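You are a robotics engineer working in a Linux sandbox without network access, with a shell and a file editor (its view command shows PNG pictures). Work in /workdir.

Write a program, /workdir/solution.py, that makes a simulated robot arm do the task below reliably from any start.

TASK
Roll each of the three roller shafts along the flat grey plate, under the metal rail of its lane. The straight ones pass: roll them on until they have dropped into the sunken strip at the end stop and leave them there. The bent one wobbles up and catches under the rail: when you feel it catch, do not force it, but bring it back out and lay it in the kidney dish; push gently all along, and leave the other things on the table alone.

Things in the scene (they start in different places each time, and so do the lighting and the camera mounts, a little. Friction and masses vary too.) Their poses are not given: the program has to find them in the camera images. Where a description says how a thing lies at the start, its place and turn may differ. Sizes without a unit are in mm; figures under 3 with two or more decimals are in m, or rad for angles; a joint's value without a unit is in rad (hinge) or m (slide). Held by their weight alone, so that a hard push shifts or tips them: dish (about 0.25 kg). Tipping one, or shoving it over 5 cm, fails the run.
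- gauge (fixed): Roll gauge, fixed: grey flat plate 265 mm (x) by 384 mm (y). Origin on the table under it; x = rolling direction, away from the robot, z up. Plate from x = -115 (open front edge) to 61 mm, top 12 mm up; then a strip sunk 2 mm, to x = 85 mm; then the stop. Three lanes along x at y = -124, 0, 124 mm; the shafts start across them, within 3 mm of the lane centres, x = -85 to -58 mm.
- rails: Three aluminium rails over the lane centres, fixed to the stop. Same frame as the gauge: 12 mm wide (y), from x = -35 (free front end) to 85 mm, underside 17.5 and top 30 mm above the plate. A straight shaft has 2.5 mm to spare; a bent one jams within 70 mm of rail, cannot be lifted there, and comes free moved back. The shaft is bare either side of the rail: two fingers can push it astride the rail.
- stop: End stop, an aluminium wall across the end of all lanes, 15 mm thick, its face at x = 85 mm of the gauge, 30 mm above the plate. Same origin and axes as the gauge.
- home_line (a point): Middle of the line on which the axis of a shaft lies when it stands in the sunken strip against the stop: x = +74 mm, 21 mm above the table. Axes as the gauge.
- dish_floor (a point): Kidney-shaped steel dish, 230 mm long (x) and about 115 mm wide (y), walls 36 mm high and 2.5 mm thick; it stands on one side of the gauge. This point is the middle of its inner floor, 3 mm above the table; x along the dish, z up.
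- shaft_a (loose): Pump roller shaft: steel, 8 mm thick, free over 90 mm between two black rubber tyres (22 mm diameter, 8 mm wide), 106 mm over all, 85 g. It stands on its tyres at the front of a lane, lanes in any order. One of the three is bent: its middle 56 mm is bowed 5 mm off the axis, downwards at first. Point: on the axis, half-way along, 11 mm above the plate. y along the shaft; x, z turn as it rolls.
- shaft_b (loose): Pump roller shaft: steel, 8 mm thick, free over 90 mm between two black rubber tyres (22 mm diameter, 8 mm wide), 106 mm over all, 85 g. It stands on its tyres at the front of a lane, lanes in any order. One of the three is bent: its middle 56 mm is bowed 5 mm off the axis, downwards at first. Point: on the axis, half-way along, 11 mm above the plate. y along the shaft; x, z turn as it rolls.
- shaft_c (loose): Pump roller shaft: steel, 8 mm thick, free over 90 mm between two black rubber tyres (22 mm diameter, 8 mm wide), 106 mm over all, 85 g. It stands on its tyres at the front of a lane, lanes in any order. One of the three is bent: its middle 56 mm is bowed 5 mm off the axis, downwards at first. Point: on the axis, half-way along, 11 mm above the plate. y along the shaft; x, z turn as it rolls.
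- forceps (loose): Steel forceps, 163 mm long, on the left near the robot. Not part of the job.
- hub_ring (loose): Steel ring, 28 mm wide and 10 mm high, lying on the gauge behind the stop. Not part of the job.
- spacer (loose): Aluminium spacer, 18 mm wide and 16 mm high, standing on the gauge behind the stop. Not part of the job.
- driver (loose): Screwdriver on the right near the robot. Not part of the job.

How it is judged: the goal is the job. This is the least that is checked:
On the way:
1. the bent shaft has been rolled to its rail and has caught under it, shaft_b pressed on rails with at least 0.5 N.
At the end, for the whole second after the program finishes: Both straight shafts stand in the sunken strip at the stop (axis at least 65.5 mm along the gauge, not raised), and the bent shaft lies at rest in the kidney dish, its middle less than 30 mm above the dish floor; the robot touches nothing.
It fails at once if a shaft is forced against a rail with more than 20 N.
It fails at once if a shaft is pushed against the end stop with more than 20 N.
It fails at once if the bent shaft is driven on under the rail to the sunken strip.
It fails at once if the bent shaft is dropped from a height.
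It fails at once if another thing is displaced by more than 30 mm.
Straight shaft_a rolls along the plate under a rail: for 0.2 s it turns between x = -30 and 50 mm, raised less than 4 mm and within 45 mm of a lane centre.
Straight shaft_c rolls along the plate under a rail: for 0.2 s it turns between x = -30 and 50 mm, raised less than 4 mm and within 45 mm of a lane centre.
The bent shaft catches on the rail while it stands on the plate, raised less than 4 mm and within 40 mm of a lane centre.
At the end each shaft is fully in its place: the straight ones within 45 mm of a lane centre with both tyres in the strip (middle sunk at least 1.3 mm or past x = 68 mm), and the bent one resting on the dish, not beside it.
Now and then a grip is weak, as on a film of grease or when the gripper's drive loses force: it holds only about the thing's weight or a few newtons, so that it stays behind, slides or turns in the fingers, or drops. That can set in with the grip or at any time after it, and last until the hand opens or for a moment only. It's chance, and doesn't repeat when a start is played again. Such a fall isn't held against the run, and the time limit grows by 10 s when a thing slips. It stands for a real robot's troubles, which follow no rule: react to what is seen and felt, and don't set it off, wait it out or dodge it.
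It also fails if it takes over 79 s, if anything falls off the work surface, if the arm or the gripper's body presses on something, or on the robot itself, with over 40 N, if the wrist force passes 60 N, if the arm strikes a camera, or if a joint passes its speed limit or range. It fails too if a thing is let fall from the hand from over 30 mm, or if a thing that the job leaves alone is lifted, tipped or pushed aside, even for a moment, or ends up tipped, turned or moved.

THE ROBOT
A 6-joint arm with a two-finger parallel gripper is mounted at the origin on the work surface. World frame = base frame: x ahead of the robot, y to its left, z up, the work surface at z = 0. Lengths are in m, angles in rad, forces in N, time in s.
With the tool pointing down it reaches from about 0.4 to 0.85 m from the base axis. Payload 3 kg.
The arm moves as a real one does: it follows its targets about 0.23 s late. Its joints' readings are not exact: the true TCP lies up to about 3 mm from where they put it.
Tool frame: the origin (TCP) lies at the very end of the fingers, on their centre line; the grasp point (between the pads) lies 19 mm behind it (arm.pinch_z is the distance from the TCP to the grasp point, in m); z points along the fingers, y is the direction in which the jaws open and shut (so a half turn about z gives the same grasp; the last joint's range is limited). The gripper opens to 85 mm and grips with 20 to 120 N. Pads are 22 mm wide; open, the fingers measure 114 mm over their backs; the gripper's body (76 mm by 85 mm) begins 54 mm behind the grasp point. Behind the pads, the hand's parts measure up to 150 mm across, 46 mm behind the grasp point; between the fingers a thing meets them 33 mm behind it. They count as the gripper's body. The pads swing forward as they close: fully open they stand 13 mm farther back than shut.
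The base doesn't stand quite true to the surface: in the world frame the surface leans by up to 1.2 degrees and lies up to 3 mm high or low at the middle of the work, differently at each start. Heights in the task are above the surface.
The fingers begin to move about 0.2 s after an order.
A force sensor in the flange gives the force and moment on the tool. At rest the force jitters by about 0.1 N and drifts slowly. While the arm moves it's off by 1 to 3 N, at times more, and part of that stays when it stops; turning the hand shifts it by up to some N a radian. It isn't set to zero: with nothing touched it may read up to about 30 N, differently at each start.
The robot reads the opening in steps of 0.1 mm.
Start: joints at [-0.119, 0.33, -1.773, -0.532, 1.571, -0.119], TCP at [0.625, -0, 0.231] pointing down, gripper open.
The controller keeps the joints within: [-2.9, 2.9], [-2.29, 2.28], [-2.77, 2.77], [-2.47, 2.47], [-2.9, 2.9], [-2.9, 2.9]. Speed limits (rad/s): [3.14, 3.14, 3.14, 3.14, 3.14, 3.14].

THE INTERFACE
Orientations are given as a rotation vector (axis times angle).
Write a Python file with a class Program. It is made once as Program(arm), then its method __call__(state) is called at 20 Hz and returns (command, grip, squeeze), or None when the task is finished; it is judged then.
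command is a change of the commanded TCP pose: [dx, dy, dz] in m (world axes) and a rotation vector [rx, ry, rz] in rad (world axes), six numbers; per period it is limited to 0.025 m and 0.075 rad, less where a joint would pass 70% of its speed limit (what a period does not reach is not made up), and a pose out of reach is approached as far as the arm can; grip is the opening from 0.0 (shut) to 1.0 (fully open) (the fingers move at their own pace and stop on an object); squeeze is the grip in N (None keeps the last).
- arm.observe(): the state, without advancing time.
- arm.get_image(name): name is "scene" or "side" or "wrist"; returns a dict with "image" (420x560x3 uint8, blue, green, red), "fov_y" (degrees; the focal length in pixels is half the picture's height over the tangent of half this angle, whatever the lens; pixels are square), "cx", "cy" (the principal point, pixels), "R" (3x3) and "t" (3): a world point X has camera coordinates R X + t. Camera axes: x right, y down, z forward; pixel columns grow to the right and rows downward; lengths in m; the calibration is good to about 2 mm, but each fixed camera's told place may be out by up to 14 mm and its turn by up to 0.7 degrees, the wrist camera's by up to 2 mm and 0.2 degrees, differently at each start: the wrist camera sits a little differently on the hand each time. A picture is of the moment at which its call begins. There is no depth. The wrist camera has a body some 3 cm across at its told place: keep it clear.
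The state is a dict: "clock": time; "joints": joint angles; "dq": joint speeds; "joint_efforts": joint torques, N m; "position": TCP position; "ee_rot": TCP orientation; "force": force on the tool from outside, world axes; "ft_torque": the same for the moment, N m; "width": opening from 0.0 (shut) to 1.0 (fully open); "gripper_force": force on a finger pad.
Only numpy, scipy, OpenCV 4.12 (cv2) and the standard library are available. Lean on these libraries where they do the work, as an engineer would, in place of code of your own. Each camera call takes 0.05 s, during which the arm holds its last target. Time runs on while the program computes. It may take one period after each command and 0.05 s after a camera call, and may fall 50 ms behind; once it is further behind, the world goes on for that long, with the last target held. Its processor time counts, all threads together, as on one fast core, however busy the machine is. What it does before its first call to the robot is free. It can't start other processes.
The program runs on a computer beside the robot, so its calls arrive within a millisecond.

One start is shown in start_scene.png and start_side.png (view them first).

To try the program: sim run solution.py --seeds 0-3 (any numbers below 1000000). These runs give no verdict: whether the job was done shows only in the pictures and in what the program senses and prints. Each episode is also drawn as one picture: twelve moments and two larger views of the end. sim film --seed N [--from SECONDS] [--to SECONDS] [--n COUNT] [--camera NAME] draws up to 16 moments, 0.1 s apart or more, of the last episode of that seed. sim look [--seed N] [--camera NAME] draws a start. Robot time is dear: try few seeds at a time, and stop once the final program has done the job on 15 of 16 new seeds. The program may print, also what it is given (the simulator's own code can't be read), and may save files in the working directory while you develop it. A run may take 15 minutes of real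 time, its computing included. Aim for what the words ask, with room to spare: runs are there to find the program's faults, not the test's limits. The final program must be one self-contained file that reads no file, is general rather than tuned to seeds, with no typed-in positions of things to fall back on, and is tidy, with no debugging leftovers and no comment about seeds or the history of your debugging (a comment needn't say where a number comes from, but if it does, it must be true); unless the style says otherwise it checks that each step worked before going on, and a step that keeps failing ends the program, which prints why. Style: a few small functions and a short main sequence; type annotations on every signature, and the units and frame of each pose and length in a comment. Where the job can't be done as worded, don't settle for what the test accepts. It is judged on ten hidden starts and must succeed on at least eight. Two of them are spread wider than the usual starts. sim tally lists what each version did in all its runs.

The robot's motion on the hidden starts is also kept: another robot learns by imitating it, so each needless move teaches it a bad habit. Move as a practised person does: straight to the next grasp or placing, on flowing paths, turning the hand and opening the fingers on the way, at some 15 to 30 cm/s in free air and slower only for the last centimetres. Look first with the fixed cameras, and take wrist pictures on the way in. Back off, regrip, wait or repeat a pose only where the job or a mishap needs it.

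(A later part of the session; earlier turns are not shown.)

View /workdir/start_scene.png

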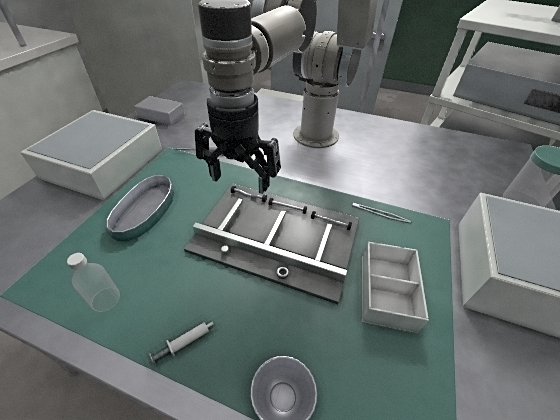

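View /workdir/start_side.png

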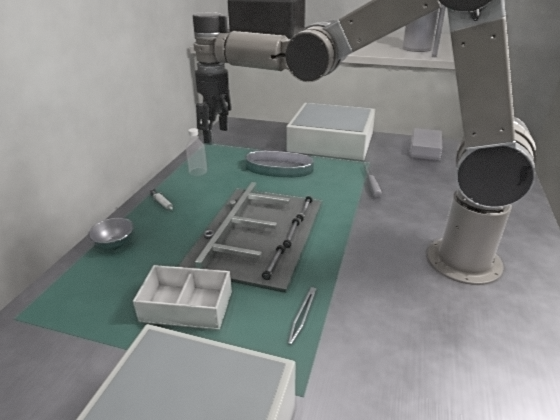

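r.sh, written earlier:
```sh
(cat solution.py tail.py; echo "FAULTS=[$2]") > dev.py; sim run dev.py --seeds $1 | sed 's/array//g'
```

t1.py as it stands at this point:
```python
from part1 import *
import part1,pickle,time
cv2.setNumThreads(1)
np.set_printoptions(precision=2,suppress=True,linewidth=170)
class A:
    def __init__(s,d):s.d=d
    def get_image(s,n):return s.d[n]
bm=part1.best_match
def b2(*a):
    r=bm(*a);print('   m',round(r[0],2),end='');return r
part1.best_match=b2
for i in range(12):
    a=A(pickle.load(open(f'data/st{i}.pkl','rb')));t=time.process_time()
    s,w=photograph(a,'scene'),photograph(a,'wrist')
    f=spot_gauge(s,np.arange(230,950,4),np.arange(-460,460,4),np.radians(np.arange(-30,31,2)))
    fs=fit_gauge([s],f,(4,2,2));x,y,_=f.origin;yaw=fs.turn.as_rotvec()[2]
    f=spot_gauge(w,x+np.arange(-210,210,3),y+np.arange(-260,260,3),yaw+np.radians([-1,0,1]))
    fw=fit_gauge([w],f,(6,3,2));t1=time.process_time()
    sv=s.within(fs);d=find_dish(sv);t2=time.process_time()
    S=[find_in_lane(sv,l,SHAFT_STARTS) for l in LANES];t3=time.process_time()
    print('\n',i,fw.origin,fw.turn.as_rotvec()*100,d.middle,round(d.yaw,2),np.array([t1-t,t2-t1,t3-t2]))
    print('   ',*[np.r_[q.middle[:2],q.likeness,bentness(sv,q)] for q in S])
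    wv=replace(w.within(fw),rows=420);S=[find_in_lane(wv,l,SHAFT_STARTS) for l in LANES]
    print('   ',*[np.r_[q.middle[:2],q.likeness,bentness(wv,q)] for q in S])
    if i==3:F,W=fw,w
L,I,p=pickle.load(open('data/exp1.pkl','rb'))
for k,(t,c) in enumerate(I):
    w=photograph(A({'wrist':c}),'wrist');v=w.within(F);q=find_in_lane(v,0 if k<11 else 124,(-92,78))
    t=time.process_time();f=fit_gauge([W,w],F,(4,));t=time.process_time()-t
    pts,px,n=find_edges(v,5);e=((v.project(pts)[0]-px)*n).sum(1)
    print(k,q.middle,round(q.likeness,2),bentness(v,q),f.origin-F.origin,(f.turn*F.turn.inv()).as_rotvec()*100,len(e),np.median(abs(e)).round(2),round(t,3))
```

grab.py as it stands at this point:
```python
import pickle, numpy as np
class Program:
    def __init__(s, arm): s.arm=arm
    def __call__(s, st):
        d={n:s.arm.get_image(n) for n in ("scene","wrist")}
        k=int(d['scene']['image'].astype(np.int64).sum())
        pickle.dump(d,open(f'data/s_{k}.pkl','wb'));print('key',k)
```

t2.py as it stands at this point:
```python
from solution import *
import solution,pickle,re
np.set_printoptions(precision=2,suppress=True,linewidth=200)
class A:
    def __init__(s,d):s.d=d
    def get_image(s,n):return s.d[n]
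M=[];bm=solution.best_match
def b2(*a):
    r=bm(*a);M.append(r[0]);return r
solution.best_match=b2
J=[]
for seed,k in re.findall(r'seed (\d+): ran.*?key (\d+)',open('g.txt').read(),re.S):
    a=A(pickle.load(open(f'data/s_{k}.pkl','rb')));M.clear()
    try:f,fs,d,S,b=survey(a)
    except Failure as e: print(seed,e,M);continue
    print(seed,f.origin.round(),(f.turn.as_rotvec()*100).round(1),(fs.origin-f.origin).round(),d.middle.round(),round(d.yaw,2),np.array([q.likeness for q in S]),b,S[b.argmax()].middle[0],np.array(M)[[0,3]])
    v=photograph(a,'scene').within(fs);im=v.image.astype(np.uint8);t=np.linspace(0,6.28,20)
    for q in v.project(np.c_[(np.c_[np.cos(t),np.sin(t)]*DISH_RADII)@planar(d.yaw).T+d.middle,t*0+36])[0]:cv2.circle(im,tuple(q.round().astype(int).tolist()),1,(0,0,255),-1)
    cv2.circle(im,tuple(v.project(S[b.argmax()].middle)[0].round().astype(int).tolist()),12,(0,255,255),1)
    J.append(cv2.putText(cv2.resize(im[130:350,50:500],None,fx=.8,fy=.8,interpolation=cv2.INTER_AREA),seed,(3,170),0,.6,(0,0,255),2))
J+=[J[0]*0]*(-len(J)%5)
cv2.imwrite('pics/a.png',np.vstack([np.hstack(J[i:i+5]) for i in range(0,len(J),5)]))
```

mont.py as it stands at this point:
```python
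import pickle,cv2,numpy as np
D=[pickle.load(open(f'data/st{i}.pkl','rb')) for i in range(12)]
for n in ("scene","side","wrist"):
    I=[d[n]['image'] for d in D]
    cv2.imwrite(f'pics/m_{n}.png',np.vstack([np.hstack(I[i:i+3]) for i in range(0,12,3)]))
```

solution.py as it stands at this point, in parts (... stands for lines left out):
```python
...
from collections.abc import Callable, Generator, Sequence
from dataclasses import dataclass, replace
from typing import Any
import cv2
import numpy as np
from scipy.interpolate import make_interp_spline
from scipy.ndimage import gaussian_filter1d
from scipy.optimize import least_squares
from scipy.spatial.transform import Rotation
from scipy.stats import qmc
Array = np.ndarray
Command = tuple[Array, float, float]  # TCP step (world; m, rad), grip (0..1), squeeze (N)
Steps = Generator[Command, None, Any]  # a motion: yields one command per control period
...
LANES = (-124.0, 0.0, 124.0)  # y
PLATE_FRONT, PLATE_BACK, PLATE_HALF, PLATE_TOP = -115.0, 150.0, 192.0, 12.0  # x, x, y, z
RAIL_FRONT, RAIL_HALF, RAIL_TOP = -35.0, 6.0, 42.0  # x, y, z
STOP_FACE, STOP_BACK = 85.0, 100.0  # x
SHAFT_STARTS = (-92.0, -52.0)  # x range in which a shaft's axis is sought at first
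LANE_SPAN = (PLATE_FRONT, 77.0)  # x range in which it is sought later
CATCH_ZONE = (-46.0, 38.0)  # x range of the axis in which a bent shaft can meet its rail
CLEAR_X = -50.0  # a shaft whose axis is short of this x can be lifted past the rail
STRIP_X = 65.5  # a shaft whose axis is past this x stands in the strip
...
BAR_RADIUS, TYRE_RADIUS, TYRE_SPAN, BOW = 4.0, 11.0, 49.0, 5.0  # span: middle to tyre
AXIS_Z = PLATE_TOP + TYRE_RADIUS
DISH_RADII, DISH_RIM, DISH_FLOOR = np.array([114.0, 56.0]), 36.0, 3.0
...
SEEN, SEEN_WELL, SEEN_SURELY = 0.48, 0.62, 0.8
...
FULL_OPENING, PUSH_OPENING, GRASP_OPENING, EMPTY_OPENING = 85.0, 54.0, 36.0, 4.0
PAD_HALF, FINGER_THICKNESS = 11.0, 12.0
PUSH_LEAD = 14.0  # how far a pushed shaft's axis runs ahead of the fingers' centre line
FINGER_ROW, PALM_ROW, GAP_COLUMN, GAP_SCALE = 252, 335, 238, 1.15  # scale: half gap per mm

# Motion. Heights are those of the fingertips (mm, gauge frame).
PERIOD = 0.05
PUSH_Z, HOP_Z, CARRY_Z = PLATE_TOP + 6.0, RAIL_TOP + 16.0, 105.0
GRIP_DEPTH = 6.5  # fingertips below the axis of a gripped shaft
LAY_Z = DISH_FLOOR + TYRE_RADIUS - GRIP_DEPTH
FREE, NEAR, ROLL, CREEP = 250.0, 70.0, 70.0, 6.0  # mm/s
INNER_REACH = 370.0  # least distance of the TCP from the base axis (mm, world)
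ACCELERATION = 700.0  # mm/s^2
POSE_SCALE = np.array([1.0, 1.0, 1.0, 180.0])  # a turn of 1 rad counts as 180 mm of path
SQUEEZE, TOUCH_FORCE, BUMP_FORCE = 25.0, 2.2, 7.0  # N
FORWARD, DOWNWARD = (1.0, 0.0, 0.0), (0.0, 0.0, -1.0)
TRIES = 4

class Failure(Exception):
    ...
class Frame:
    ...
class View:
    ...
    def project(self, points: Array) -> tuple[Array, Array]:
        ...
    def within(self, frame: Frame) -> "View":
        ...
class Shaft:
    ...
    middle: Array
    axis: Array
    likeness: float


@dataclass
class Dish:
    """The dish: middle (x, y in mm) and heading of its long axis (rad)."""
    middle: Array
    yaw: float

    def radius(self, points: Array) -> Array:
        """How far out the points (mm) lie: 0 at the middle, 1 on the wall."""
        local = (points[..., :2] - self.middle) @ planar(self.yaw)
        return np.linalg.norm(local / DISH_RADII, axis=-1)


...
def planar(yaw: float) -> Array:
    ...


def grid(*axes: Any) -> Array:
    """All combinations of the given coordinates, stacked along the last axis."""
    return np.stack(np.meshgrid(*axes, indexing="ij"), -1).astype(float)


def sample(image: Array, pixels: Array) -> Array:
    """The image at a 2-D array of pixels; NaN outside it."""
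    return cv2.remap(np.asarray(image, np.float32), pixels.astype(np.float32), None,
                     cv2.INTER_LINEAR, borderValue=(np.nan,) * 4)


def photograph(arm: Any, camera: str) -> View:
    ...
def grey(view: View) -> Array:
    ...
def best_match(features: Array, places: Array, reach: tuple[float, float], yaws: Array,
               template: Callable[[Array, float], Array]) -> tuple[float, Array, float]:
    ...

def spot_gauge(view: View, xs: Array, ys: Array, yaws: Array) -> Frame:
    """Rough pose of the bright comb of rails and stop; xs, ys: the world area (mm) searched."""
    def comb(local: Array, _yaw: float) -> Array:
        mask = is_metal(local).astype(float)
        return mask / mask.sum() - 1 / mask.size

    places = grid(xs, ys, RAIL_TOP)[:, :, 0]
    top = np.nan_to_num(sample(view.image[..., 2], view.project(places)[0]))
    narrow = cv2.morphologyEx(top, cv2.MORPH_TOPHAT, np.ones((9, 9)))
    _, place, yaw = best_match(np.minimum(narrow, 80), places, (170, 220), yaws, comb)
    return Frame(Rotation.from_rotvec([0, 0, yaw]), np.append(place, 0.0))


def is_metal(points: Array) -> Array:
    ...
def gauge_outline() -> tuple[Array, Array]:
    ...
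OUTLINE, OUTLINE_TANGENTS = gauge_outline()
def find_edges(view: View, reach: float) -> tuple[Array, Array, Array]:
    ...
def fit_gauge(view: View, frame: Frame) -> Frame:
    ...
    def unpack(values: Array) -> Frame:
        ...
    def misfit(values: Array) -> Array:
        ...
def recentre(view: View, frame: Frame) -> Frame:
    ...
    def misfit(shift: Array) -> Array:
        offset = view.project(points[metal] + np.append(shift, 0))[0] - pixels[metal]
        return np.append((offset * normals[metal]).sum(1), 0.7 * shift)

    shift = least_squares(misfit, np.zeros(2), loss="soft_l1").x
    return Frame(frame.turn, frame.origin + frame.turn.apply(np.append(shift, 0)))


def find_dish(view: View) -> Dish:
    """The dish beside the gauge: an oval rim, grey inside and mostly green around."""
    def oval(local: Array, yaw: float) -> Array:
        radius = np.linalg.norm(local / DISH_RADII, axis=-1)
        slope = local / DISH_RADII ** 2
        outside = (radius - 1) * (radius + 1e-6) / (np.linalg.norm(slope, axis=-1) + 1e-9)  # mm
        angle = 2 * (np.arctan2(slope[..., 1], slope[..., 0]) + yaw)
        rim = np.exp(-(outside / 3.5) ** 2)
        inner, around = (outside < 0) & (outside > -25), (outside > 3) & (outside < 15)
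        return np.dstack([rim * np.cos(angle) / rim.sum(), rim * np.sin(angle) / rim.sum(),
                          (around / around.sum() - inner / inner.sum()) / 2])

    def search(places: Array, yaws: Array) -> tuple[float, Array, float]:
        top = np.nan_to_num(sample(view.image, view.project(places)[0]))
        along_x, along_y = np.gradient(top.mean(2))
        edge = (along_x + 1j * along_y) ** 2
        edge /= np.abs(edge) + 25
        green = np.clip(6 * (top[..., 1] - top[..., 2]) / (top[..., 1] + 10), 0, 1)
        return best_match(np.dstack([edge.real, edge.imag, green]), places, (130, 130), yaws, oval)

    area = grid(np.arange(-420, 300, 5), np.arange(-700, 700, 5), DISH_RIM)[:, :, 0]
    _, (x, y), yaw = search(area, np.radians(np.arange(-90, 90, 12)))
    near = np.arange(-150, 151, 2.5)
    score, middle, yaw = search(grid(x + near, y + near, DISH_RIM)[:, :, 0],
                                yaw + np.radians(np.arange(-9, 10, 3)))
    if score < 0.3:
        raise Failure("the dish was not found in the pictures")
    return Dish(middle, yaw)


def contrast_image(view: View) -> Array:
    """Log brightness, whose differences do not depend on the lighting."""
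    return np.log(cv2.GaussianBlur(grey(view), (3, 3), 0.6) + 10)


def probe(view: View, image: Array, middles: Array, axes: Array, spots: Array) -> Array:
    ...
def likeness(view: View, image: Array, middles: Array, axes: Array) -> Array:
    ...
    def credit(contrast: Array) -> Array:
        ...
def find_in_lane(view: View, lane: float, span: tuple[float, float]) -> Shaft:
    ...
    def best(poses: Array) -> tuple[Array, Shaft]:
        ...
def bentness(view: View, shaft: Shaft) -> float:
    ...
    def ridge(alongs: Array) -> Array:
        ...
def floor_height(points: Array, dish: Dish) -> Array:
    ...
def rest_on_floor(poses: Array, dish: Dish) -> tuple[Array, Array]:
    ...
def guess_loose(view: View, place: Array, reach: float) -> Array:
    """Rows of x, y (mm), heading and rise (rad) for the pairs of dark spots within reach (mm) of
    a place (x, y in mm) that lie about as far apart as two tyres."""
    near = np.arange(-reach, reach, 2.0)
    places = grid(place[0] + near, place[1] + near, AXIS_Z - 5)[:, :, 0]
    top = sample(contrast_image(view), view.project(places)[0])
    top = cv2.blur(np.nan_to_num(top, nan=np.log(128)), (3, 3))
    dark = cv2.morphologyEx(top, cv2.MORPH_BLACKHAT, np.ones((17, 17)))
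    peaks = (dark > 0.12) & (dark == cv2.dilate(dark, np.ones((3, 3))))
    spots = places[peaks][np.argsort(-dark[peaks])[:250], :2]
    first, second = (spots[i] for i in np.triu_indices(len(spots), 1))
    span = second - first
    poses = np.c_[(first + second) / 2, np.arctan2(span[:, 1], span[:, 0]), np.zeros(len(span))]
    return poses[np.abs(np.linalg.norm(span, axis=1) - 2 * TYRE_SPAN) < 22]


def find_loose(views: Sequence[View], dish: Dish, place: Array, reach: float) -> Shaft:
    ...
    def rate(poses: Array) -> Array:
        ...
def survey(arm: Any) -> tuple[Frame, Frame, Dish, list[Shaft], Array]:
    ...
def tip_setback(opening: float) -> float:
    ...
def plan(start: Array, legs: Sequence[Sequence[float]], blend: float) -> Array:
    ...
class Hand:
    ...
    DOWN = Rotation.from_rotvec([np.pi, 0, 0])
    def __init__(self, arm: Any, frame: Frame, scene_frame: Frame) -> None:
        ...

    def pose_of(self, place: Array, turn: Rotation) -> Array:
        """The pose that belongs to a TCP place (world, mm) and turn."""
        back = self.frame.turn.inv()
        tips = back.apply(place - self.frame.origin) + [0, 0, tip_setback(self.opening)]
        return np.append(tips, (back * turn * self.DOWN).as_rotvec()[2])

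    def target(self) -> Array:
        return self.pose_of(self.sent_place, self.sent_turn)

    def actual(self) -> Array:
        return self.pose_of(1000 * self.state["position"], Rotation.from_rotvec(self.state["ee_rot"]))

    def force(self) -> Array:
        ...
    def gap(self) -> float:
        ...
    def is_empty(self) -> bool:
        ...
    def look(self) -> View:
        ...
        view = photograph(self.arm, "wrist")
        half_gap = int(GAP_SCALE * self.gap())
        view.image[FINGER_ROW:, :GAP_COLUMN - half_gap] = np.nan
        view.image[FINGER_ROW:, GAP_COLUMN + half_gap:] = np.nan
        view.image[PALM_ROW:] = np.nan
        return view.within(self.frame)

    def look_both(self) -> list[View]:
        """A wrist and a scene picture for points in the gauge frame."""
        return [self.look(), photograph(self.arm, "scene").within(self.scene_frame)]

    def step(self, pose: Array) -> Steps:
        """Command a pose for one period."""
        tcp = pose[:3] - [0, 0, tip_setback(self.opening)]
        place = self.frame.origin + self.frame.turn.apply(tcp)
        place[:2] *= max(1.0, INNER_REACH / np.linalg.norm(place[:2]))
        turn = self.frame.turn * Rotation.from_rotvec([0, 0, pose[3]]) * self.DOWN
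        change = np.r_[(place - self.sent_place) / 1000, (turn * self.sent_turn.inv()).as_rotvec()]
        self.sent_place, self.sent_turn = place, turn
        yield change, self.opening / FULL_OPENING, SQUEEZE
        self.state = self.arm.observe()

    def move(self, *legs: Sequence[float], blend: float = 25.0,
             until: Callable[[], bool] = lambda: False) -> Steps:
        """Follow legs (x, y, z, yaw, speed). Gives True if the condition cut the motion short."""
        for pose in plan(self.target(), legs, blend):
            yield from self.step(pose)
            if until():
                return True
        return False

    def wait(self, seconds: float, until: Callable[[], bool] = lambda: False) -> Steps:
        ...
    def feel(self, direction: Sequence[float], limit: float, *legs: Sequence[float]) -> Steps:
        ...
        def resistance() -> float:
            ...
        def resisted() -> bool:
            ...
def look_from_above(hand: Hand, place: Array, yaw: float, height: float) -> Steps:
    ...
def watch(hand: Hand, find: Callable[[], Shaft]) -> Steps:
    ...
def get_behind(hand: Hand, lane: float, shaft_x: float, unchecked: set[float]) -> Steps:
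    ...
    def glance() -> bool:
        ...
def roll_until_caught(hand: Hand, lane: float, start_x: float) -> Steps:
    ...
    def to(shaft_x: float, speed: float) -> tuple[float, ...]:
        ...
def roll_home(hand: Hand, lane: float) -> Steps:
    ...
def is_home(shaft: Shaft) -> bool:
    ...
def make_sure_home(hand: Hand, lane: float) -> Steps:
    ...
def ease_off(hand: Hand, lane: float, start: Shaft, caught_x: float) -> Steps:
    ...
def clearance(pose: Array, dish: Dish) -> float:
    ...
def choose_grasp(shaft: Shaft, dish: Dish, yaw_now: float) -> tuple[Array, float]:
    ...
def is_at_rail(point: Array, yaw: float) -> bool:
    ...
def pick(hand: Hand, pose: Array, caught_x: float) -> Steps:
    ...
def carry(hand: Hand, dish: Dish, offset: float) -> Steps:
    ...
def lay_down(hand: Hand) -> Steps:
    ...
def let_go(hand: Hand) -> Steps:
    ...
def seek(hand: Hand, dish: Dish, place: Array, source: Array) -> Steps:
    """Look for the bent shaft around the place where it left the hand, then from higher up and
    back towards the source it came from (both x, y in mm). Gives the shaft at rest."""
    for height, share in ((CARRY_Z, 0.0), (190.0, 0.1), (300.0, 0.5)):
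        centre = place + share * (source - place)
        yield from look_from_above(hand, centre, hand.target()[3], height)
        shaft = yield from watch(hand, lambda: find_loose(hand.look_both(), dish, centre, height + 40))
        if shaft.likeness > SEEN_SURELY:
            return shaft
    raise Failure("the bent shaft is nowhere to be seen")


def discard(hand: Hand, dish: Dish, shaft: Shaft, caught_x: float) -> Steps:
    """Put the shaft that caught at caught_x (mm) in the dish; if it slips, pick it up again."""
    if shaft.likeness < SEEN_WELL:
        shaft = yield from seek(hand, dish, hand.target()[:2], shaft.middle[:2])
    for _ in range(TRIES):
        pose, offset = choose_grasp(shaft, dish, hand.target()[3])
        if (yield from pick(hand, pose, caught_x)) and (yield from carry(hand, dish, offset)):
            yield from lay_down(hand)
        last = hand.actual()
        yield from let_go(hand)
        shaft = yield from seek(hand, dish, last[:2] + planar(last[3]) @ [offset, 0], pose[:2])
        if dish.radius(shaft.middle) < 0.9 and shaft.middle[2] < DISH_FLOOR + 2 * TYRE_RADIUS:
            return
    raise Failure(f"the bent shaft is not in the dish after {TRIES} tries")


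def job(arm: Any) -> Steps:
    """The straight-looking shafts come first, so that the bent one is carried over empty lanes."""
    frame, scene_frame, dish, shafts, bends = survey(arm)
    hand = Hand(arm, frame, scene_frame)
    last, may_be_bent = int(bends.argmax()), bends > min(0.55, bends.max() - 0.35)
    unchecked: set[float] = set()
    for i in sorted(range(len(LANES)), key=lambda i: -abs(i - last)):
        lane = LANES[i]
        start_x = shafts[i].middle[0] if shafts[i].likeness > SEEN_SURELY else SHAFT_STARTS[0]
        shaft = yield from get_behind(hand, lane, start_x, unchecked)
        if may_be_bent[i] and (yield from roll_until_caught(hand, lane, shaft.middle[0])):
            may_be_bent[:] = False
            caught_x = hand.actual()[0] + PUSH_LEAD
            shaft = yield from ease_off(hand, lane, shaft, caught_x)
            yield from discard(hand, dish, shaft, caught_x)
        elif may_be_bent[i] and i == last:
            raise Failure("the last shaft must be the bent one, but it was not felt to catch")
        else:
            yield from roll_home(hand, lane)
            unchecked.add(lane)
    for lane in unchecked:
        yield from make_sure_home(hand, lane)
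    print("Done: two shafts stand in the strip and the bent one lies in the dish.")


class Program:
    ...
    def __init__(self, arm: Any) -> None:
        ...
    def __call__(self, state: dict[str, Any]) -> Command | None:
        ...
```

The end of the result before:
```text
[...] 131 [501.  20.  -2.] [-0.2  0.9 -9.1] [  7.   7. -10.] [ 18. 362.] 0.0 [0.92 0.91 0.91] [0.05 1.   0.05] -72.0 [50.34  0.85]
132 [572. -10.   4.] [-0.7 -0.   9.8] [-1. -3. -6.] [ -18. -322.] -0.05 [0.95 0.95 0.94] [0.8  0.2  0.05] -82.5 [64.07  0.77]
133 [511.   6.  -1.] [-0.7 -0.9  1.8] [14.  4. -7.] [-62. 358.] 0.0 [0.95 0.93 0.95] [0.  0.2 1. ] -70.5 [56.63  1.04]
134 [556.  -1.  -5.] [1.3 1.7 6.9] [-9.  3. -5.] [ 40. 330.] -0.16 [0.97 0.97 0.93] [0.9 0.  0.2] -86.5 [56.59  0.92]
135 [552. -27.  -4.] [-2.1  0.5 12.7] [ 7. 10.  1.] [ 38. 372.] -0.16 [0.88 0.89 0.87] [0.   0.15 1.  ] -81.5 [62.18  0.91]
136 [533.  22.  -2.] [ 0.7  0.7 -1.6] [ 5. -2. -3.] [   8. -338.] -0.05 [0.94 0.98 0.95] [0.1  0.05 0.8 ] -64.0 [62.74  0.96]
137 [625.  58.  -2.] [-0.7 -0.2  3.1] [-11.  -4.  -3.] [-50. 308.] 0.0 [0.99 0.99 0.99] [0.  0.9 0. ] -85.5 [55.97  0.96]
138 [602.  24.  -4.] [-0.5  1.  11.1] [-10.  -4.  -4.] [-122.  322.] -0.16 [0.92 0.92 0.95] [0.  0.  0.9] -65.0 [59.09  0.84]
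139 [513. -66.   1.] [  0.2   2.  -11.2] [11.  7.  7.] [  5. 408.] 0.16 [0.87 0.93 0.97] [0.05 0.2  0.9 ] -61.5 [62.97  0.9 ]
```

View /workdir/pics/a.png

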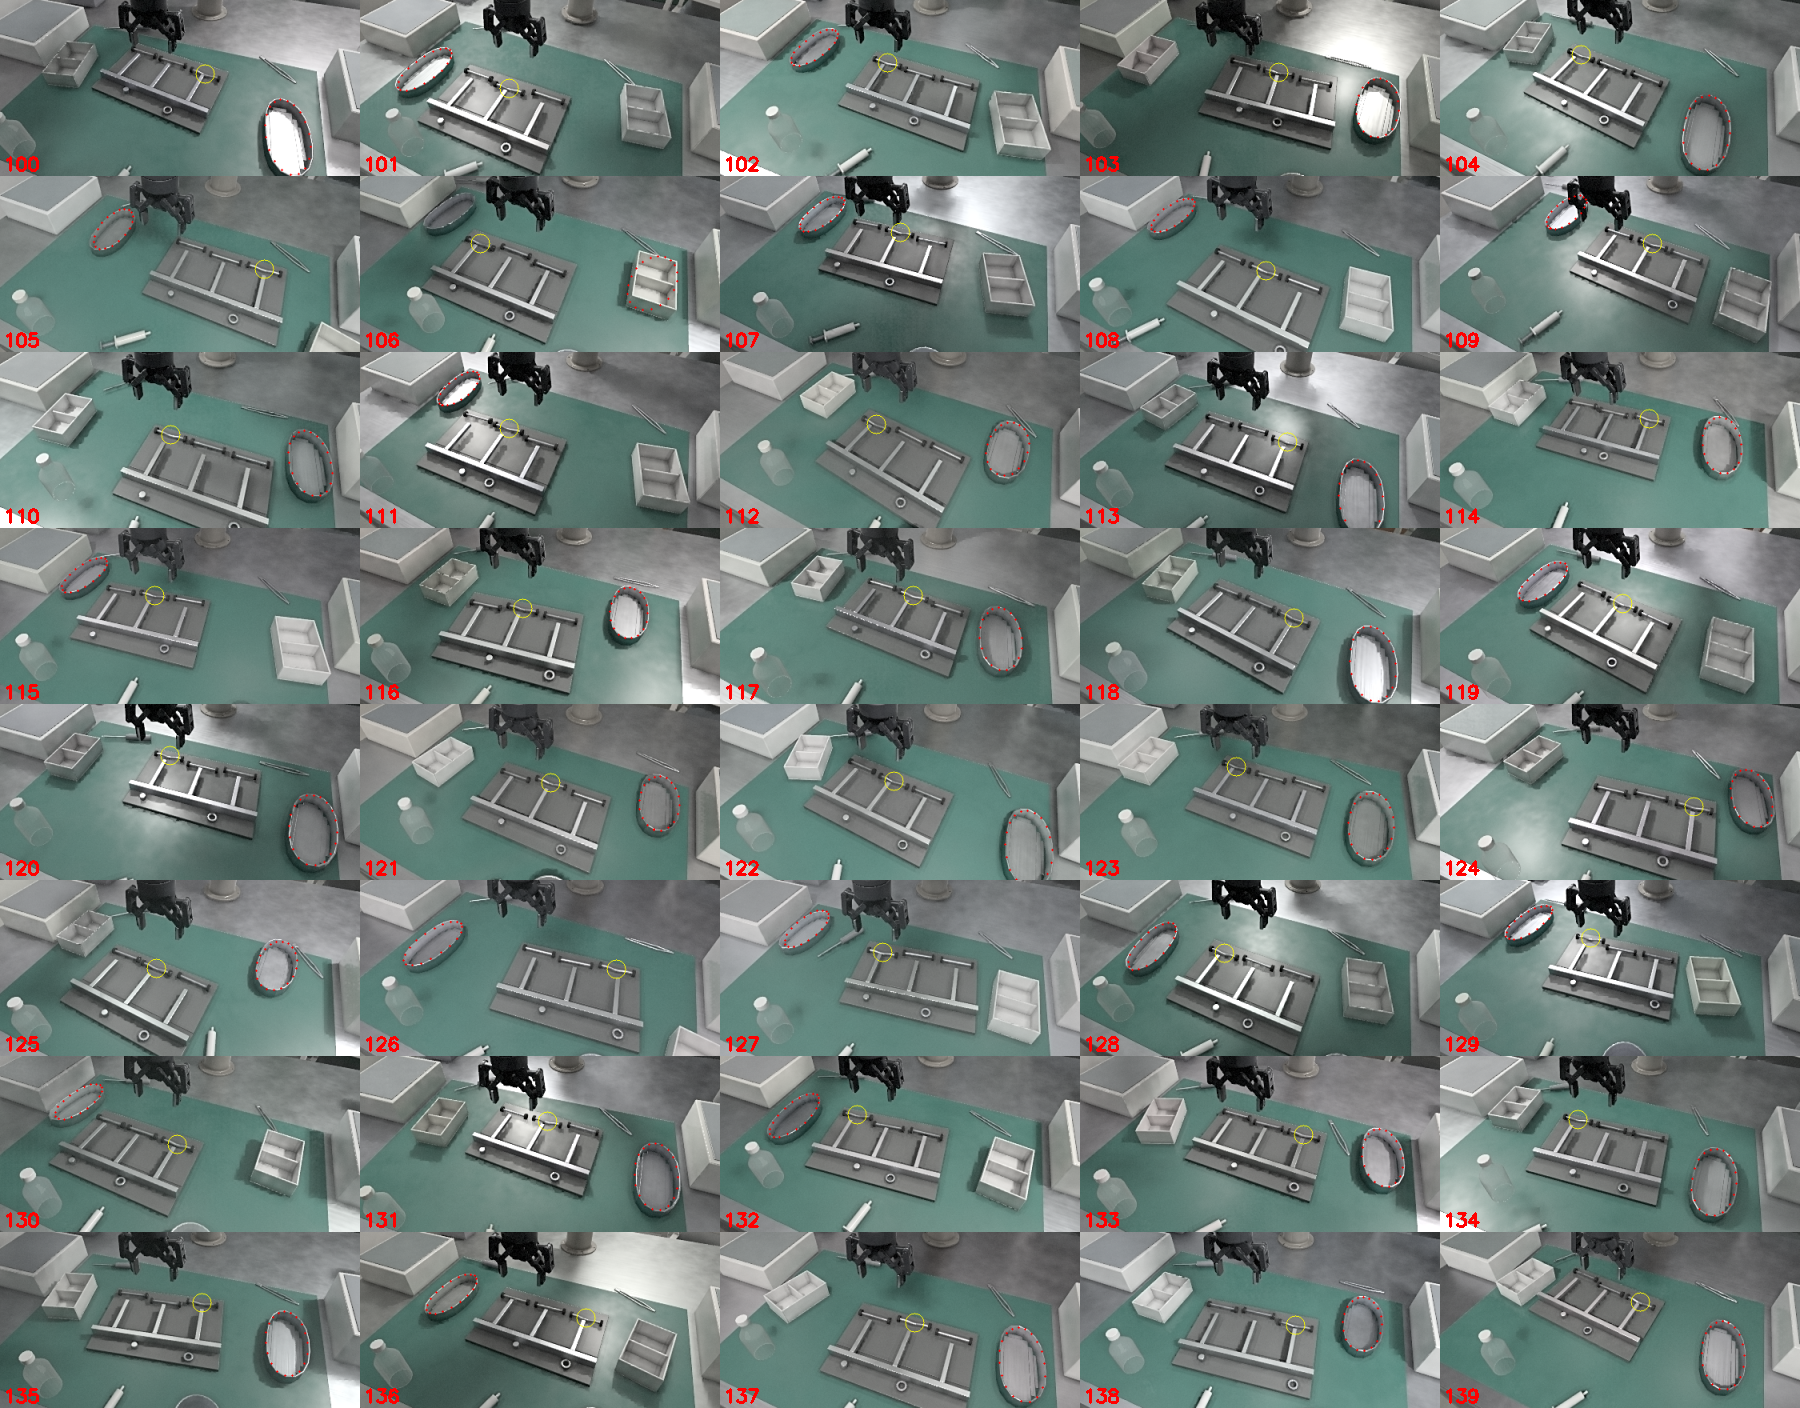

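```bash
cd /workdir; cat > k.py <<'E'
import pickle,glob,numpy as np
from scipy.optimize import least_squares
L,I,p=pickle.load(open('data/exp1.pkl','rb'))
q=np.array([s['joints'] for _,s,_ in L]);P=np.array([s['position'] for _,s,_ in L])*1000
u=P[:,0]*np.cos(q[:,0])+P[:,1]*np.sin(q[:,0]);v=-P[:,0]*np.sin(q[:,0])+P[:,1]*np.cos(q[:,0]);print(v.mean(),v.std())
def fk(x,a,b,c):
    return x[0]*np.sin(a)+x[1]*np.sin(a-b)+x[2]*np.sin(a-b+c)+x[3]*np.cos(a-b+c), x[4]+x[0]*np.cos(a)+x[1]*np.cos(a-b)+x[2]*np.cos(a-b+c)-x[3]*np.sin(a-b+c)
s=least_squares(lambda x:np.r_[fk(x,*q[:,1:4].T)]-np.r_[u,P[:,2]],[500,500,100,250,200]);print(s.x,abs(s.fun).max())
for z in(12,50,105,200):
  for r in(330,345,355,370,405):
    t=least_squares(lambda y:np.array(fk(s.x,y[0],y[1],np.pi/2-y[0]+y[1]))-[np.sqrt(r*r-v.mean()**2),z],[.6,-2.4]);print(z,r,t.x.round(2))
E
python3 k.py
cat > t3.py <<'E'
from solution import *
import solution,pickle,re,os
np.set_printoptions(precision=2,suppress=True,linewidth=200)
class A:
    def __init__(s,d):s.d=d
    def get_image(s,n):return s.d[n]
F=[(s,f'data/s_{k}.pkl') for s,k in re.findall(r'seed (\d+): ran.*?key (\d+)',open('g.txt').read(),re.S)]+[(str(i),f'data/st{i}.pkl') for i in range(12)]
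V=[]
for s,f in F:
    a=A(pickle.load(open(f,'rb')));f,fs,d,S,b=survey(a);V.append((s,photograph(a,'scene').within(fs),-1 if s=='106' else np.sign(d.middle[1]),d))
def fd(view,side,sat,gw,ends,sig):
    def oval(local,yaw):
        radius = np.linalg.norm(local / DISH_RADII, axis=-1)
        slope = local / DISH_RADII ** 2
        outside = (radius - 1) * (radius + 1e-6) / (np.linalg.norm(slope, axis=-1) + 1e-9)
        n=np.arctan2(slope[..., 1], slope[..., 0]);angle = 2 * (n + yaw)
        rim = np.exp(-(outside / sig) ** 2)*(1+ends*np.abs(np.sin(2*n)))
        inner, around = (outside < 0) & (outside > -25), (outside > 3) & (outside < 15)
        return np.dstack([rim * np.cos(angle) / rim.sum(), rim * np.sin(angle) / rim.sum(),(around / around.sum() - inner / inner.sum()) *gw])
    def search(places,yaws):
        top = np.nan_to_num(sample(view.image, view.project(places)[0]))
        ax, ay = np.gradient(np.log(top[...,2]+10))
        edge = (ax + 1j * ay) ** 2
        edge /= np.abs(edge) + sat**2
        green = np.clip(6 * (top[..., 1] - top[..., 2]) / (top[..., 1] + 10), 0, 1)
        return best_match(np.dstack([edge.real, edge.imag, green]), places, (130, 130), yaws, oval)
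    area = grid(np.arange(-480, 320, 4), side*380+np.arange(-300, 300, 4), DISH_RIM)[:, :, 0]
    _, (x, y), yaw = search(area, np.radians(np.arange(-90, 90, 9)))
    near = np.arange(-150, 151, 2.5)
    return search(grid(x + near, y + near, DISH_RIM)[:, :, 0],yaw + np.radians(np.arange(-6, 7, 3)))
for cfg in[(.04,.5,0,3.5),(.02,.5,0,3.5),(.02,.5,3,3.5),(.02,1,3,3.5),(.01,.5,3,3.5),(.02,.5,3,2.5)]:
    R=[(fd(v,sd,*cfg),fd(v,-sd,*cfg)) for s,v,sd,d in V]
    t=np.array([r[0][0] for r in R]);f=np.array([r[1][0] for r in R]);e=np.array([np.linalg.norm(r[0][1]-v[3].middle) for r,v in zip(R,V)])
    print(cfg,'true',np.sort(t)[:3],'false',np.sort(f)[-3:],'margin',np.sort(t-f)[:4],'moved',np.sort(e)[-4:])
E
python3 t3.py
```

```text
75.39206673988522 0.46229825144748965
[361.89751973 314.83623001 232.02331287 226.83926193 275.46117896] 0.002881618450203405
12 330 [ 1.02 -2.89]
12 345 [ 0.92 -2.84]
12 355 [ 0.87 -2.81]
12 370 [ 0.81 -2.76]
12 405 [ 0.73 -2.65]
50 330 [ 0.65 -2.92]
50 345 [ 0.59 -2.86]
50 355 [ 0.56 -2.83]
50 370 [ 0.53 -2.78]
50 405 [ 0.51 -2.67]
105 330 [ 0.03 -2.86]
105 345 [ 0.07 -2.82]
105 355 [ 0.09 -2.79]
105 370 [ 0.12 -2.74]
105 405 [ 0.19 -2.64]
200 330 [-0.52 -2.63]
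200 345 [-0.45 -2.61]
200 355 [-0.4  -2.59]
200 370 [-0.34 -2.56]
200 405 [-0.21 -2.48]
(0.04, 0.5, 0, 3.5) true [0.62 0.65 0.68] false [0.68 0.68 0.68] margin [-0.01  0.    0.02  0.03] moved [  3.2    5.     8.02 722.28]
(0.02, 0.5, 0, 3.5) true [0.65 0.7  0.73] false [0.71 0.71 0.71] margin [0.01 0.02 0.03 0.05] moved [ 13.58  21.91  27.58 722.73]
(0.02, 0.5, 3, 3.5) true [0.64 0.67 0.7 ] false [0.69 0.7  0.71] margin [0.01 0.04 0.05 0.07] moved [ 13.54  27.58  39.39 722.73]
(0.02, 1, 3, 3.5) true [0.87 0.89 0.93] false [0.97 0.98 1.  ] margin [-0.04 -0.03 -0.    0.04] moved [  3.81   4.03   8.02 724.85]
(0.01, 0.5, 3, 3.5) true [0.66 0.7  0.72] false [0.71 0.71 0.73] margin [0.01 0.05 0.07 0.09] moved [ 14.51  27.58  39.39 720.99]
(0.02, 0.5, 3, 2.5) true [0.67 0.7  0.72] false [0.71 0.72 0.73] margin [0.03 0.03 0.06 0.08] moved [ 13.54  27.58  39.39 720.03]
```

```bash
cd /workdir; python3 - <<'E'
s=open('t3.py').read()
s=s.replace("def fd(view,side,sat,gw,ends,sig):","def fd(view,side,sat,gw,ends,sig,dv):")
s=s.replace("return np.dstack([rim * np.cos(angle) / rim.sum(), rim * np.sin(angle) / rim.sum(),","mid=(np.abs(local)<[50,30]).all(-1);e=rim*np.exp(1j*angle)/rim.sum()-dv*mid/mid.sum()*np.exp(2j*yaw)\n        return np.dstack([e.real,e.imag,")
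s=s.replace("np.arange(-90, 90, 9)","np.arange(-63, 64, 9)")
s=s[:s.index("for cfg in")]+'''for cfg in[(.06,.3,3,3,0),(.04,.3,3,3,0),(.04,.3,3,3,.4),(.04,.5,3,3,.6)]:
    R=[(fd(v,sd,*cfg),fd(v,-sd,*cfg)) for s,v,sd,d in V]
    t=np.array([r[0][0] for r in R]);f=np.array([r[1][0] for r in R]);e=np.array([np.linalg.norm(r[0][1]-v[3].middle) for r,v in zip(R,V)])
    print(cfg,'true',np.sort(t)[:3],'false',np.sort(f)[-3:],'margin',np.sort(t-f)[:4],'moved',np.sort(e)[-4:])
    if cfg==(.04,.3,3,3,0):
        def st(v,r):
            P=grid(np.arange(-60,61,2.5),np.arange(-25,26,2.5))@planar(r[2]).T+r[1]
            c=sample(v.image,v.project(np.dstack([P,P[...,0]*0+36]))[0])
            pl=sample(v.image,v.project(grid(np.arange(-100,50,5),np.arange(-180,180,5),12)[:,:,0])[0])
            g=np.log(c[...,2]+10)
            return np.median(c[...,0]/c[...,1])-np.median(pl[...,0]/pl[...,1]), np.abs(np.median(g[2:]-g[:-2],axis=1))[8:-8].max()
        T=np.array([st(v[1],r[0]) for v,r in zip(V,R)]);Fa=np.array([st(v[1],r[1]) for v,r in zip(V,R)])
        print(np.sort(T,0).T);print(np.sort(Fa,0).T)
'''
open('t3.py','w').write(s)
E
python3 t3.py
```

```text
(0.06, 0.3, 3, 3, 0) true [0.42 0.54 0.54] false [0.53 0.54 0.55] margin [-0.04  0.02  0.04  0.07] moved [  9.51  28.64  55.18 692.57]
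(0.04, 0.3, 3, 3, 0) true [0.48 0.55 0.58] false [0.56 0.57 0.58] margin [-0.03  0.04  0.06  0.09] moved [ 28.64  55.18  62.45 692.57]
[[-0.01 -0.01 -0.   -0.   -0.    0.    0.01  0.01  0.01  0.01  0.01  0.01  0.01  0.02  0.02  0.02  0.02  0.02  0.02  0.02  0.02  0.02  0.02  0.03  0.03  0.03  0.03  0.03  0.03  0.03  0.03  0.03
   0.03  0.03  0.03  0.03  0.03  0.04  0.04  0.04  0.05  0.05  0.06  0.07   nan   nan   nan   nan   nan   nan   nan   nan]
 [ 0.    0.01  0.01  0.01  0.01  0.01  0.01  0.01  0.01  0.01  0.01  0.01  0.01  0.01  0.01  0.01  0.01  0.02  0.02  0.02  0.02  0.02  0.02  0.02  0.02  0.02  0.02  0.02  0.02  0.02  0.02  0.02
   0.02  0.02  0.02  0.03  0.03  0.03  0.03  0.03  0.03  0.03  0.03  0.03  0.03  0.04  0.04  0.04  0.04  0.05  0.05  0.05]]
[[-0.06 -0.05 -0.04 -0.04 -0.03 -0.03 -0.02 -0.02 -0.01 -0.01 -0.01 -0.01 -0.01 -0.01 -0.01 -0.01 -0.   -0.   -0.   -0.   -0.   -0.   -0.   -0.   -0.   -0.   -0.   -0.   -0.   -0.   -0.   -0.
  -0.   -0.   -0.   -0.    0.    0.    0.    0.    0.    0.    0.     nan   nan   nan   nan   nan   nan   nan   nan   nan]
 [ 0.01  0.01  0.01  0.02  0.03  0.03  0.03  0.03  0.03  0.04  0.04  0.05  0.05  0.06  0.06  0.06  0.06  0.06  0.06  0.07  0.07  0.07  0.07  0.07  0.07  0.07  0.07  0.08  0.08  0.08  0.08  0.08
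   0.08  0.09  0.09  0.09  0.1   0.11  0.12  0.12  0.12  0.12  0.12  0.12  0.12  0.14  0.17  0.19  0.2   0.21  0.31  0.47]]
(0.04, 0.3, 3, 3, 0.4) true [0.61 0.66 0.69] false [0.51 0.53 0.53] margin [0.17 0.17 0.19 0.2 ] moved [  8.02  24.17  28.64 729.77]
(0.04, 0.5, 3, 3, 0.6) true [0.77 0.77 0.82] false [0.6  0.61 0.62] margin [0.2  0.24 0.25 0.28] moved [  5.83   6.71   8.02 729.77]
/workdir/t3.py:42: RuntimeWarning: invalid value encountered in divide
  return np.median(c[...,0]/c[...,1])-np.median(pl[...,0]/pl[...,1]), np.abs(np.median(g[2:]-g[:-2],axis=1))[8:-8].max()
/workdir/t3.py:42: RuntimeWarning: divide by zero encountered in divide
  return np.median(c[...,0]/c[...,1])-np.median(pl[...,0]/pl[...,1]), np.abs(np.median(g[2:]-g[:-2],axis=1))[8:-8].max()
```

```bash
cd /workdir; python3 - <<'E'
s=open('solution.py').read()
def between(a,b,new):
    global s
    i=s.index(a);j=s.index(b,i);s=s[:i]+new+s[j:]
def rep(a,b):
    global s
    assert a in s,a
    s=s.replace(a,b)
between('def find_dish','def contrast_image','''def dish_template(local: Array, yaw: float) -> Array:
    """Weights, at points (mm) of a dish turned by yaw, for edge direction (as a doubled angle) and
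    greenness: an oval rim, grey inside and green around, and unlike a box no wall across it."""
    radius = np.linalg.norm(local / DISH_RADII, axis=-1)
    slope = local / DISH_RADII ** 2
    outside = (radius - 1) * (radius + 1e-6) / (np.linalg.norm(slope, axis=-1) + 1e-9)  # mm
    normal = np.exp(2j * np.arctan2(slope[..., 1], slope[..., 0]))
    rim = np.exp(-(outside / 3) ** 2) * (1 + 3 * np.abs(normal.imag))  # most where a box has corners
    middle = (np.abs(local) < [50, 30]).all(-1)
    edge = (rim * normal / rim.sum() - 0.6 * middle / middle.sum()) * np.exp(2j * yaw)
    inner, around = (outside < 0) & (outside > -25), (outside > 3) & (outside < 15)
    return np.dstack([edge.real, edge.imag, (around / around.sum() - inner / inner.sum()) / 2])


def find_dish(view: View) -> Dish:
    """The thing beside the gauge that is most like the dish."""
    def search(places: Array, yaws: Array) -> Dish:
        top = np.nan_to_num(sample(view.image, view.project(places)[0]))
        along_x, along_y = np.gradient(np.log(top[..., 2] + 10))
        edge = (along_x + 1j * along_y) ** 2
        edge /= np.abs(edge) + 0.04 ** 2
        green = np.clip(6 * (top[..., 1] - top[..., 2]) / (top[..., 1] + 10), 0, 1)
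        features = np.dstack([edge.real, edge.imag, green])
        score, middle, yaw = best_match(features, places, (130, 130), yaws, dish_template)
        return Dish(middle, yaw, score)

    rough = search(plane(np.arange(-480, 320, 4), np.arange(-680, 680, 4), DISH_RIM),
                   np.radians(np.arange(-63, 64, 9)))
    near = np.arange(-150, 151, 2.5)
    return search(plane(rough.middle[0] + near, rough.middle[1] + near, DISH_RIM),
                  rough.yaw + np.radians(np.arange(-6, 7, 3)))


''')
rep('def sample(','''def plane(xs: Array, ys: Array, z: float) -> Array:
    """A grid of points (mm) at height z: x runs down the rows and y along the columns."""
    return grid(xs, ys, z)[:, :, 0]


def sample(''')
rep("grid(xs, ys, RAIL_TOP)[:, :, 0]","plane(xs, ys, RAIL_TOP)")
rep("grid(place[0] + near, place[1] + near, AXIS_Z - 5)[:, :, 0]","plane(place[0] + near, place[1] + near, AXIS_Z - 5)")
rep('''    """The dish: middle (x, y in mm) and heading of its long axis (rad)."""
    middle: Array
    yaw: float
''','''    """The dish as seen: middle (x, y in mm), heading of its long axis (rad), and likeness."""
    middle: Array
    yaw: float
    likeness: float
''')
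rep('''    def look_both(self) -> list[View]:
        """A wrist and a scene picture for points in the gauge frame."""
        return [self.look(), photograph(self.arm, "scene").within(self.scene_frame)]''','''    def look_at_scene(self) -> View:
        """A scene picture for points in the gauge frame."""
        return photograph(self.arm, "scene").within(self.scene_frame)''')
rep("        shaft = yield from watch(hand, lambda: find_loose(hand.look_both(), dish, centre, height + 40))","""        shaft = yield from watch(hand, lambda: find_loose(
            [hand.look(), hand.look_at_scene()], dish, centre, height + 40))""")
rep('def discard','''def confirm_dish(hand: Hand, dish: Dish) -> Dish:
    """The dish, sought again if the first look was poor: the hand may have hidden it then."""
    if dish.likeness < 0.72:
        dish = max(dish, find_dish(hand.look_at_scene()), key=lambda found: found.likeness)
    if dish.likeness < 0.63:
        raise Failure("the dish was not found in the pictures")
    return dish


def discard''')
rep("discard(hand, dish, shaft, caught_x)\n","discard(hand, confirm_dish(hand, dish), shaft, caught_x)\n")
between("INNER_REACH =","\nACCEL","UPRIGHT_REACH, WRIST_HEIGHT = 392.0, 227.0  # mm: from the base axis, and above the TCP")
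rep("FREE, NEAR, ROLL, CREEP = 250.0, 70.0, 70.0, 6.0","FREE, LEANING, NEAR, ROLL, CREEP = 250.0, 170.0, 70.0, 70.0, 6.0")
rep('def plan(','''def lean(place: Array) -> Rotation:
    """Tilt of the hand at a TCP place (world, mm). Close to the base it leans its wrist outwards,
    which keeps the elbow off its limit."""
    radius = np.linalg.norm(place[:2])
    angle = np.clip((UPRIGHT_REACH - radius) / WRIST_HEIGHT, 0.0, 0.3)
    return Rotation.from_rotvec(angle * np.array([-place[1], place[0], 0.0]) / radius)


def plan(''')
between('        back = self.frame.turn.inv()','    def target','''        back, tilt = self.frame.turn.inv(), lean(place)
        rise = tip_setback(self.opening) - PAD_HALF * tilt.magnitude()
        tips = back.apply(place - self.frame.origin) + [0, 0, rise]
        return np.append(tips, (back * tilt.inv() * turn * self.DOWN).as_rotvec()[2])

    def tcp_of(self, pose: Sequence[float]) -> tuple[Array, Rotation]:
        """The TCP place (world, mm) and turn that belong to a pose."""
        up = self.frame.turn.apply([0, 0, 1])
        place = self.frame.origin + self.frame.turn.apply(pose[:3]) - tip_setback(self.opening) * up
        place += PAD_HALF * lean(place).magnitude() * up
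        return place, lean(place) * self.frame.turn * Rotation.from_euler("z", pose[3]) * self.DOWN

''')
between('        tcp = pose[:3] - [0, 0','        change =','        place, turn = self.tcp_of(pose)\n')
rep('''        for pose in plan(self.target(), legs, blend):''','''        start = self.target()
        if any(lean(self.tcp_of(pose)[0]).magnitude() > 0 for pose in (start, *legs)):
            legs = tuple((*leg[:4], min(leg[4], LEANING)) for leg in legs)
        for pose in plan(start, legs, blend):''')
open('solution.py','w').write(s)
t=open('tail.py').read()
t=t.replace("look_both","look_at_scene").replace("v[1]","v")
open('tail.py','w').write(t)
E
python3 t2.py | grep -E "^(106|109|130)"; sh r.sh 120 | tee o.txt;  grep -q Traceback o.txt || { sh r.sh 100 "(1.3,1.45,7.88)];UPRIGHT_REACH=415.0;_x=[" ; }
```

```text
106 [613. -62.   1.] [ 0.9 -0.8 -1.1] [ 2. -2.  5.] [-150. -317.] -0.1 [0.94 0.97 0.98] [0.65 0.   0.  ] -61.0 [63.98  0.77]
109 [493.  72.   1.] [-2.  -0.4 -4.7] [ 3. 20. -4.] [ -76. -359.] 0.05 [0.98 0.96 0.9 ] [0.05 1.   0.1 ] -72.5 [56.67  0.86]
130 [ 608. -101.    1.] [ 0.2  0.4 -2.2] [-6.  5.  3.] [-106. -286.] 0.05 [0.88 0.9  0.92] [0.1  0.05 0.95] -66.0 [59.63  0.77]
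seed 120: ran (24.7 s, 0.2 s of it while the program computed)
  peaks (forces smoothed over 0.04 s; joint_speed as a share of its limit): {'wrist_N': 6.51, 'joint_speed': 0.44}
  printed:
    0.00 fit_gauge (([489.2 ,  50.51,  -6.01]), ([-1.15,  0.2 ,  3.84])) 
    0.00 bentness 1.1 
    0.00 bentness -0.25 
    0.00 bentness 0.0 
    0.00 fit_gauge (([489.11,  54.5 ,  -4.41]), ([-0.75,  1.54,  3.68])) 
    0.00 find_dish Dish(middle=([ 83.5, 333. ]), yaw=-0.15707963267948966, likeness=0.8611904382705688) 
    2.25 find_in_lane (([-67.5 , 127.67,  23.  ]), ([0.01, 1.  , 0.  ]), 0.98) 
    4.95 feel False [ 51.69 124.14  18.56   0.  ]
    5.45 find_in_lane (([ 72.5 , 120.33,  23.  ]), ([-0.,  1.,  0.]), 0.97) 
    6.55 find_in_lane (([-58.,  -2.,  23.]), ([0.03, 1.  , 0.  ]), 0.98) 
    9.05 feel False [51.64  0.06 18.56  0.  ]
    9.50 find_in_lane (([71.5,  3. , 23. ]), ([-0.,  1.,  0.]), 0.98) 
    10.70 find_in_lane (([ -75.5, -124. ,   23. ]), ([-0.,  1.,  0.]), 0.99) 
    13.85 feel True [ -52.19 -123.85   18.37   -0.  ]
    15.70 find_in_lane (([ -40.5, -126. ,   23. ]), ([0.01, 1.  , 0.  ]), 0.94) 
    15.85 find_in_lane (([ -39.5 , -128.67,   23.  ]), ([-0.,  1.,  0.]), 0.95) 
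    15.85 choose_grasp (([ -39.5 , -148.67,   16.5 ,    1.57]), 20.0) 
    16.80 feel False [ -53.36 -148.73   23.57    1.57]
    17.35 pick True 
    20.90 carry True 
    21.90 feel True [ 64.28 336.61   8.33  -0.16]
    23.05 find_loose (([ 86.42, 345.14,  14.  ]), ([ 0.94, -0.34,  0.  ]), 0.99) 
    23.25 find_loose (([ 86.34, 345.49,  14.  ]), ([ 0.94, -0.34,  0.  ]), 0.99) 
    Done: two shafts stand in the strip and the bent one lies in the dish.
    log 489_50
seed 120 drawn, picture: /workdir/pics/film_66_120.png
1 run
seed 100: ran (24.38 s, 0.18 s of it while the program computed)
  peaks (forces smoothed over 0.04 s; joint_speed as a share of its limit): {'wrist_N': 32.45, 'joint_speed': 0.45}
  printed:
    0.00 fit_gauge (([490.49, -29.96,   5.54]), ([ -0.54,   0.55, -12.53])) 
    0.00 bentness 0.2 
    0.00 bentness 0.1 
    0.00 bentness 1.2 
    0.00 fit_gauge (([484.36, -36.24,  -0.52]), ([ -0.73,   1.7 , -11.95])) 
    0.00 find_dish Dish(middle=([ 62.5, 402.5]), yaw=0.20943951023931956, likeness=0.975901186466217) 
    2.77 find_in_lane (([ -67.  , -125.33,   23.  ]), ([-0.03,  1.  ,  0.  ]), 0.97) 
    5.42 feel False [  51.62 -124.08   18.55    0.  ]
    5.92 find_in_lane (([  72.  , -126.33,   23.  ]), ([-0.,  1.,  0.]), 0.95) 
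    7.32 find_in_lane (([-66.5 ,  -2.33,  23.  ]), ([-0.05,  1.  ,  0.  ]), 0.95) 
    9.97 feel False [51.67  0.   18.55  0.  ]
    10.47 find_in_lane (([71.  ,  0.67, 23.  ]), ([-0.,  1.,  0.]), 0.96) 
    11.57 find_in_lane (([-58.5 , 122.67,  23.  ]), ([-0.,  1.,  0.]), 0.95) 
    15.42 feel True [-44.85 124.11  18.76   0.  ]
    17.27 find_in_lane (([-57., 121.,  23.]), ([0.01, 1.  , 0.  ]), 0.92) 
    17.42 find_in_lane (([-57., 122.,  23.]), ([0.03, 1.  , 0.  ]), 0.93) 
    17.42 choose_grasp (([-57.59, 100.01,  16.5 ,   1.54]), 22.0) 
    18.42 feel False [-56.5   99.05  21.21   1.54]
    18.87 pick True 
    21.57 carry False 
    22.72 find_loose (([ 59.42, 402.57,  14.  ]), ([0.98, 0.17, 0.  ]), 0.88) 
    22.92 find_loose (([ 60.16, 402.74,  14.  ]), ([0.98, 0.18, 0.  ]), 0.91) 
    Done: two shafts stand in the strip and the bent one lies in the dish.
    log 490_-29
seed 100 drawn, picture: /workdir/pics/film_67_100.png
1 run
```

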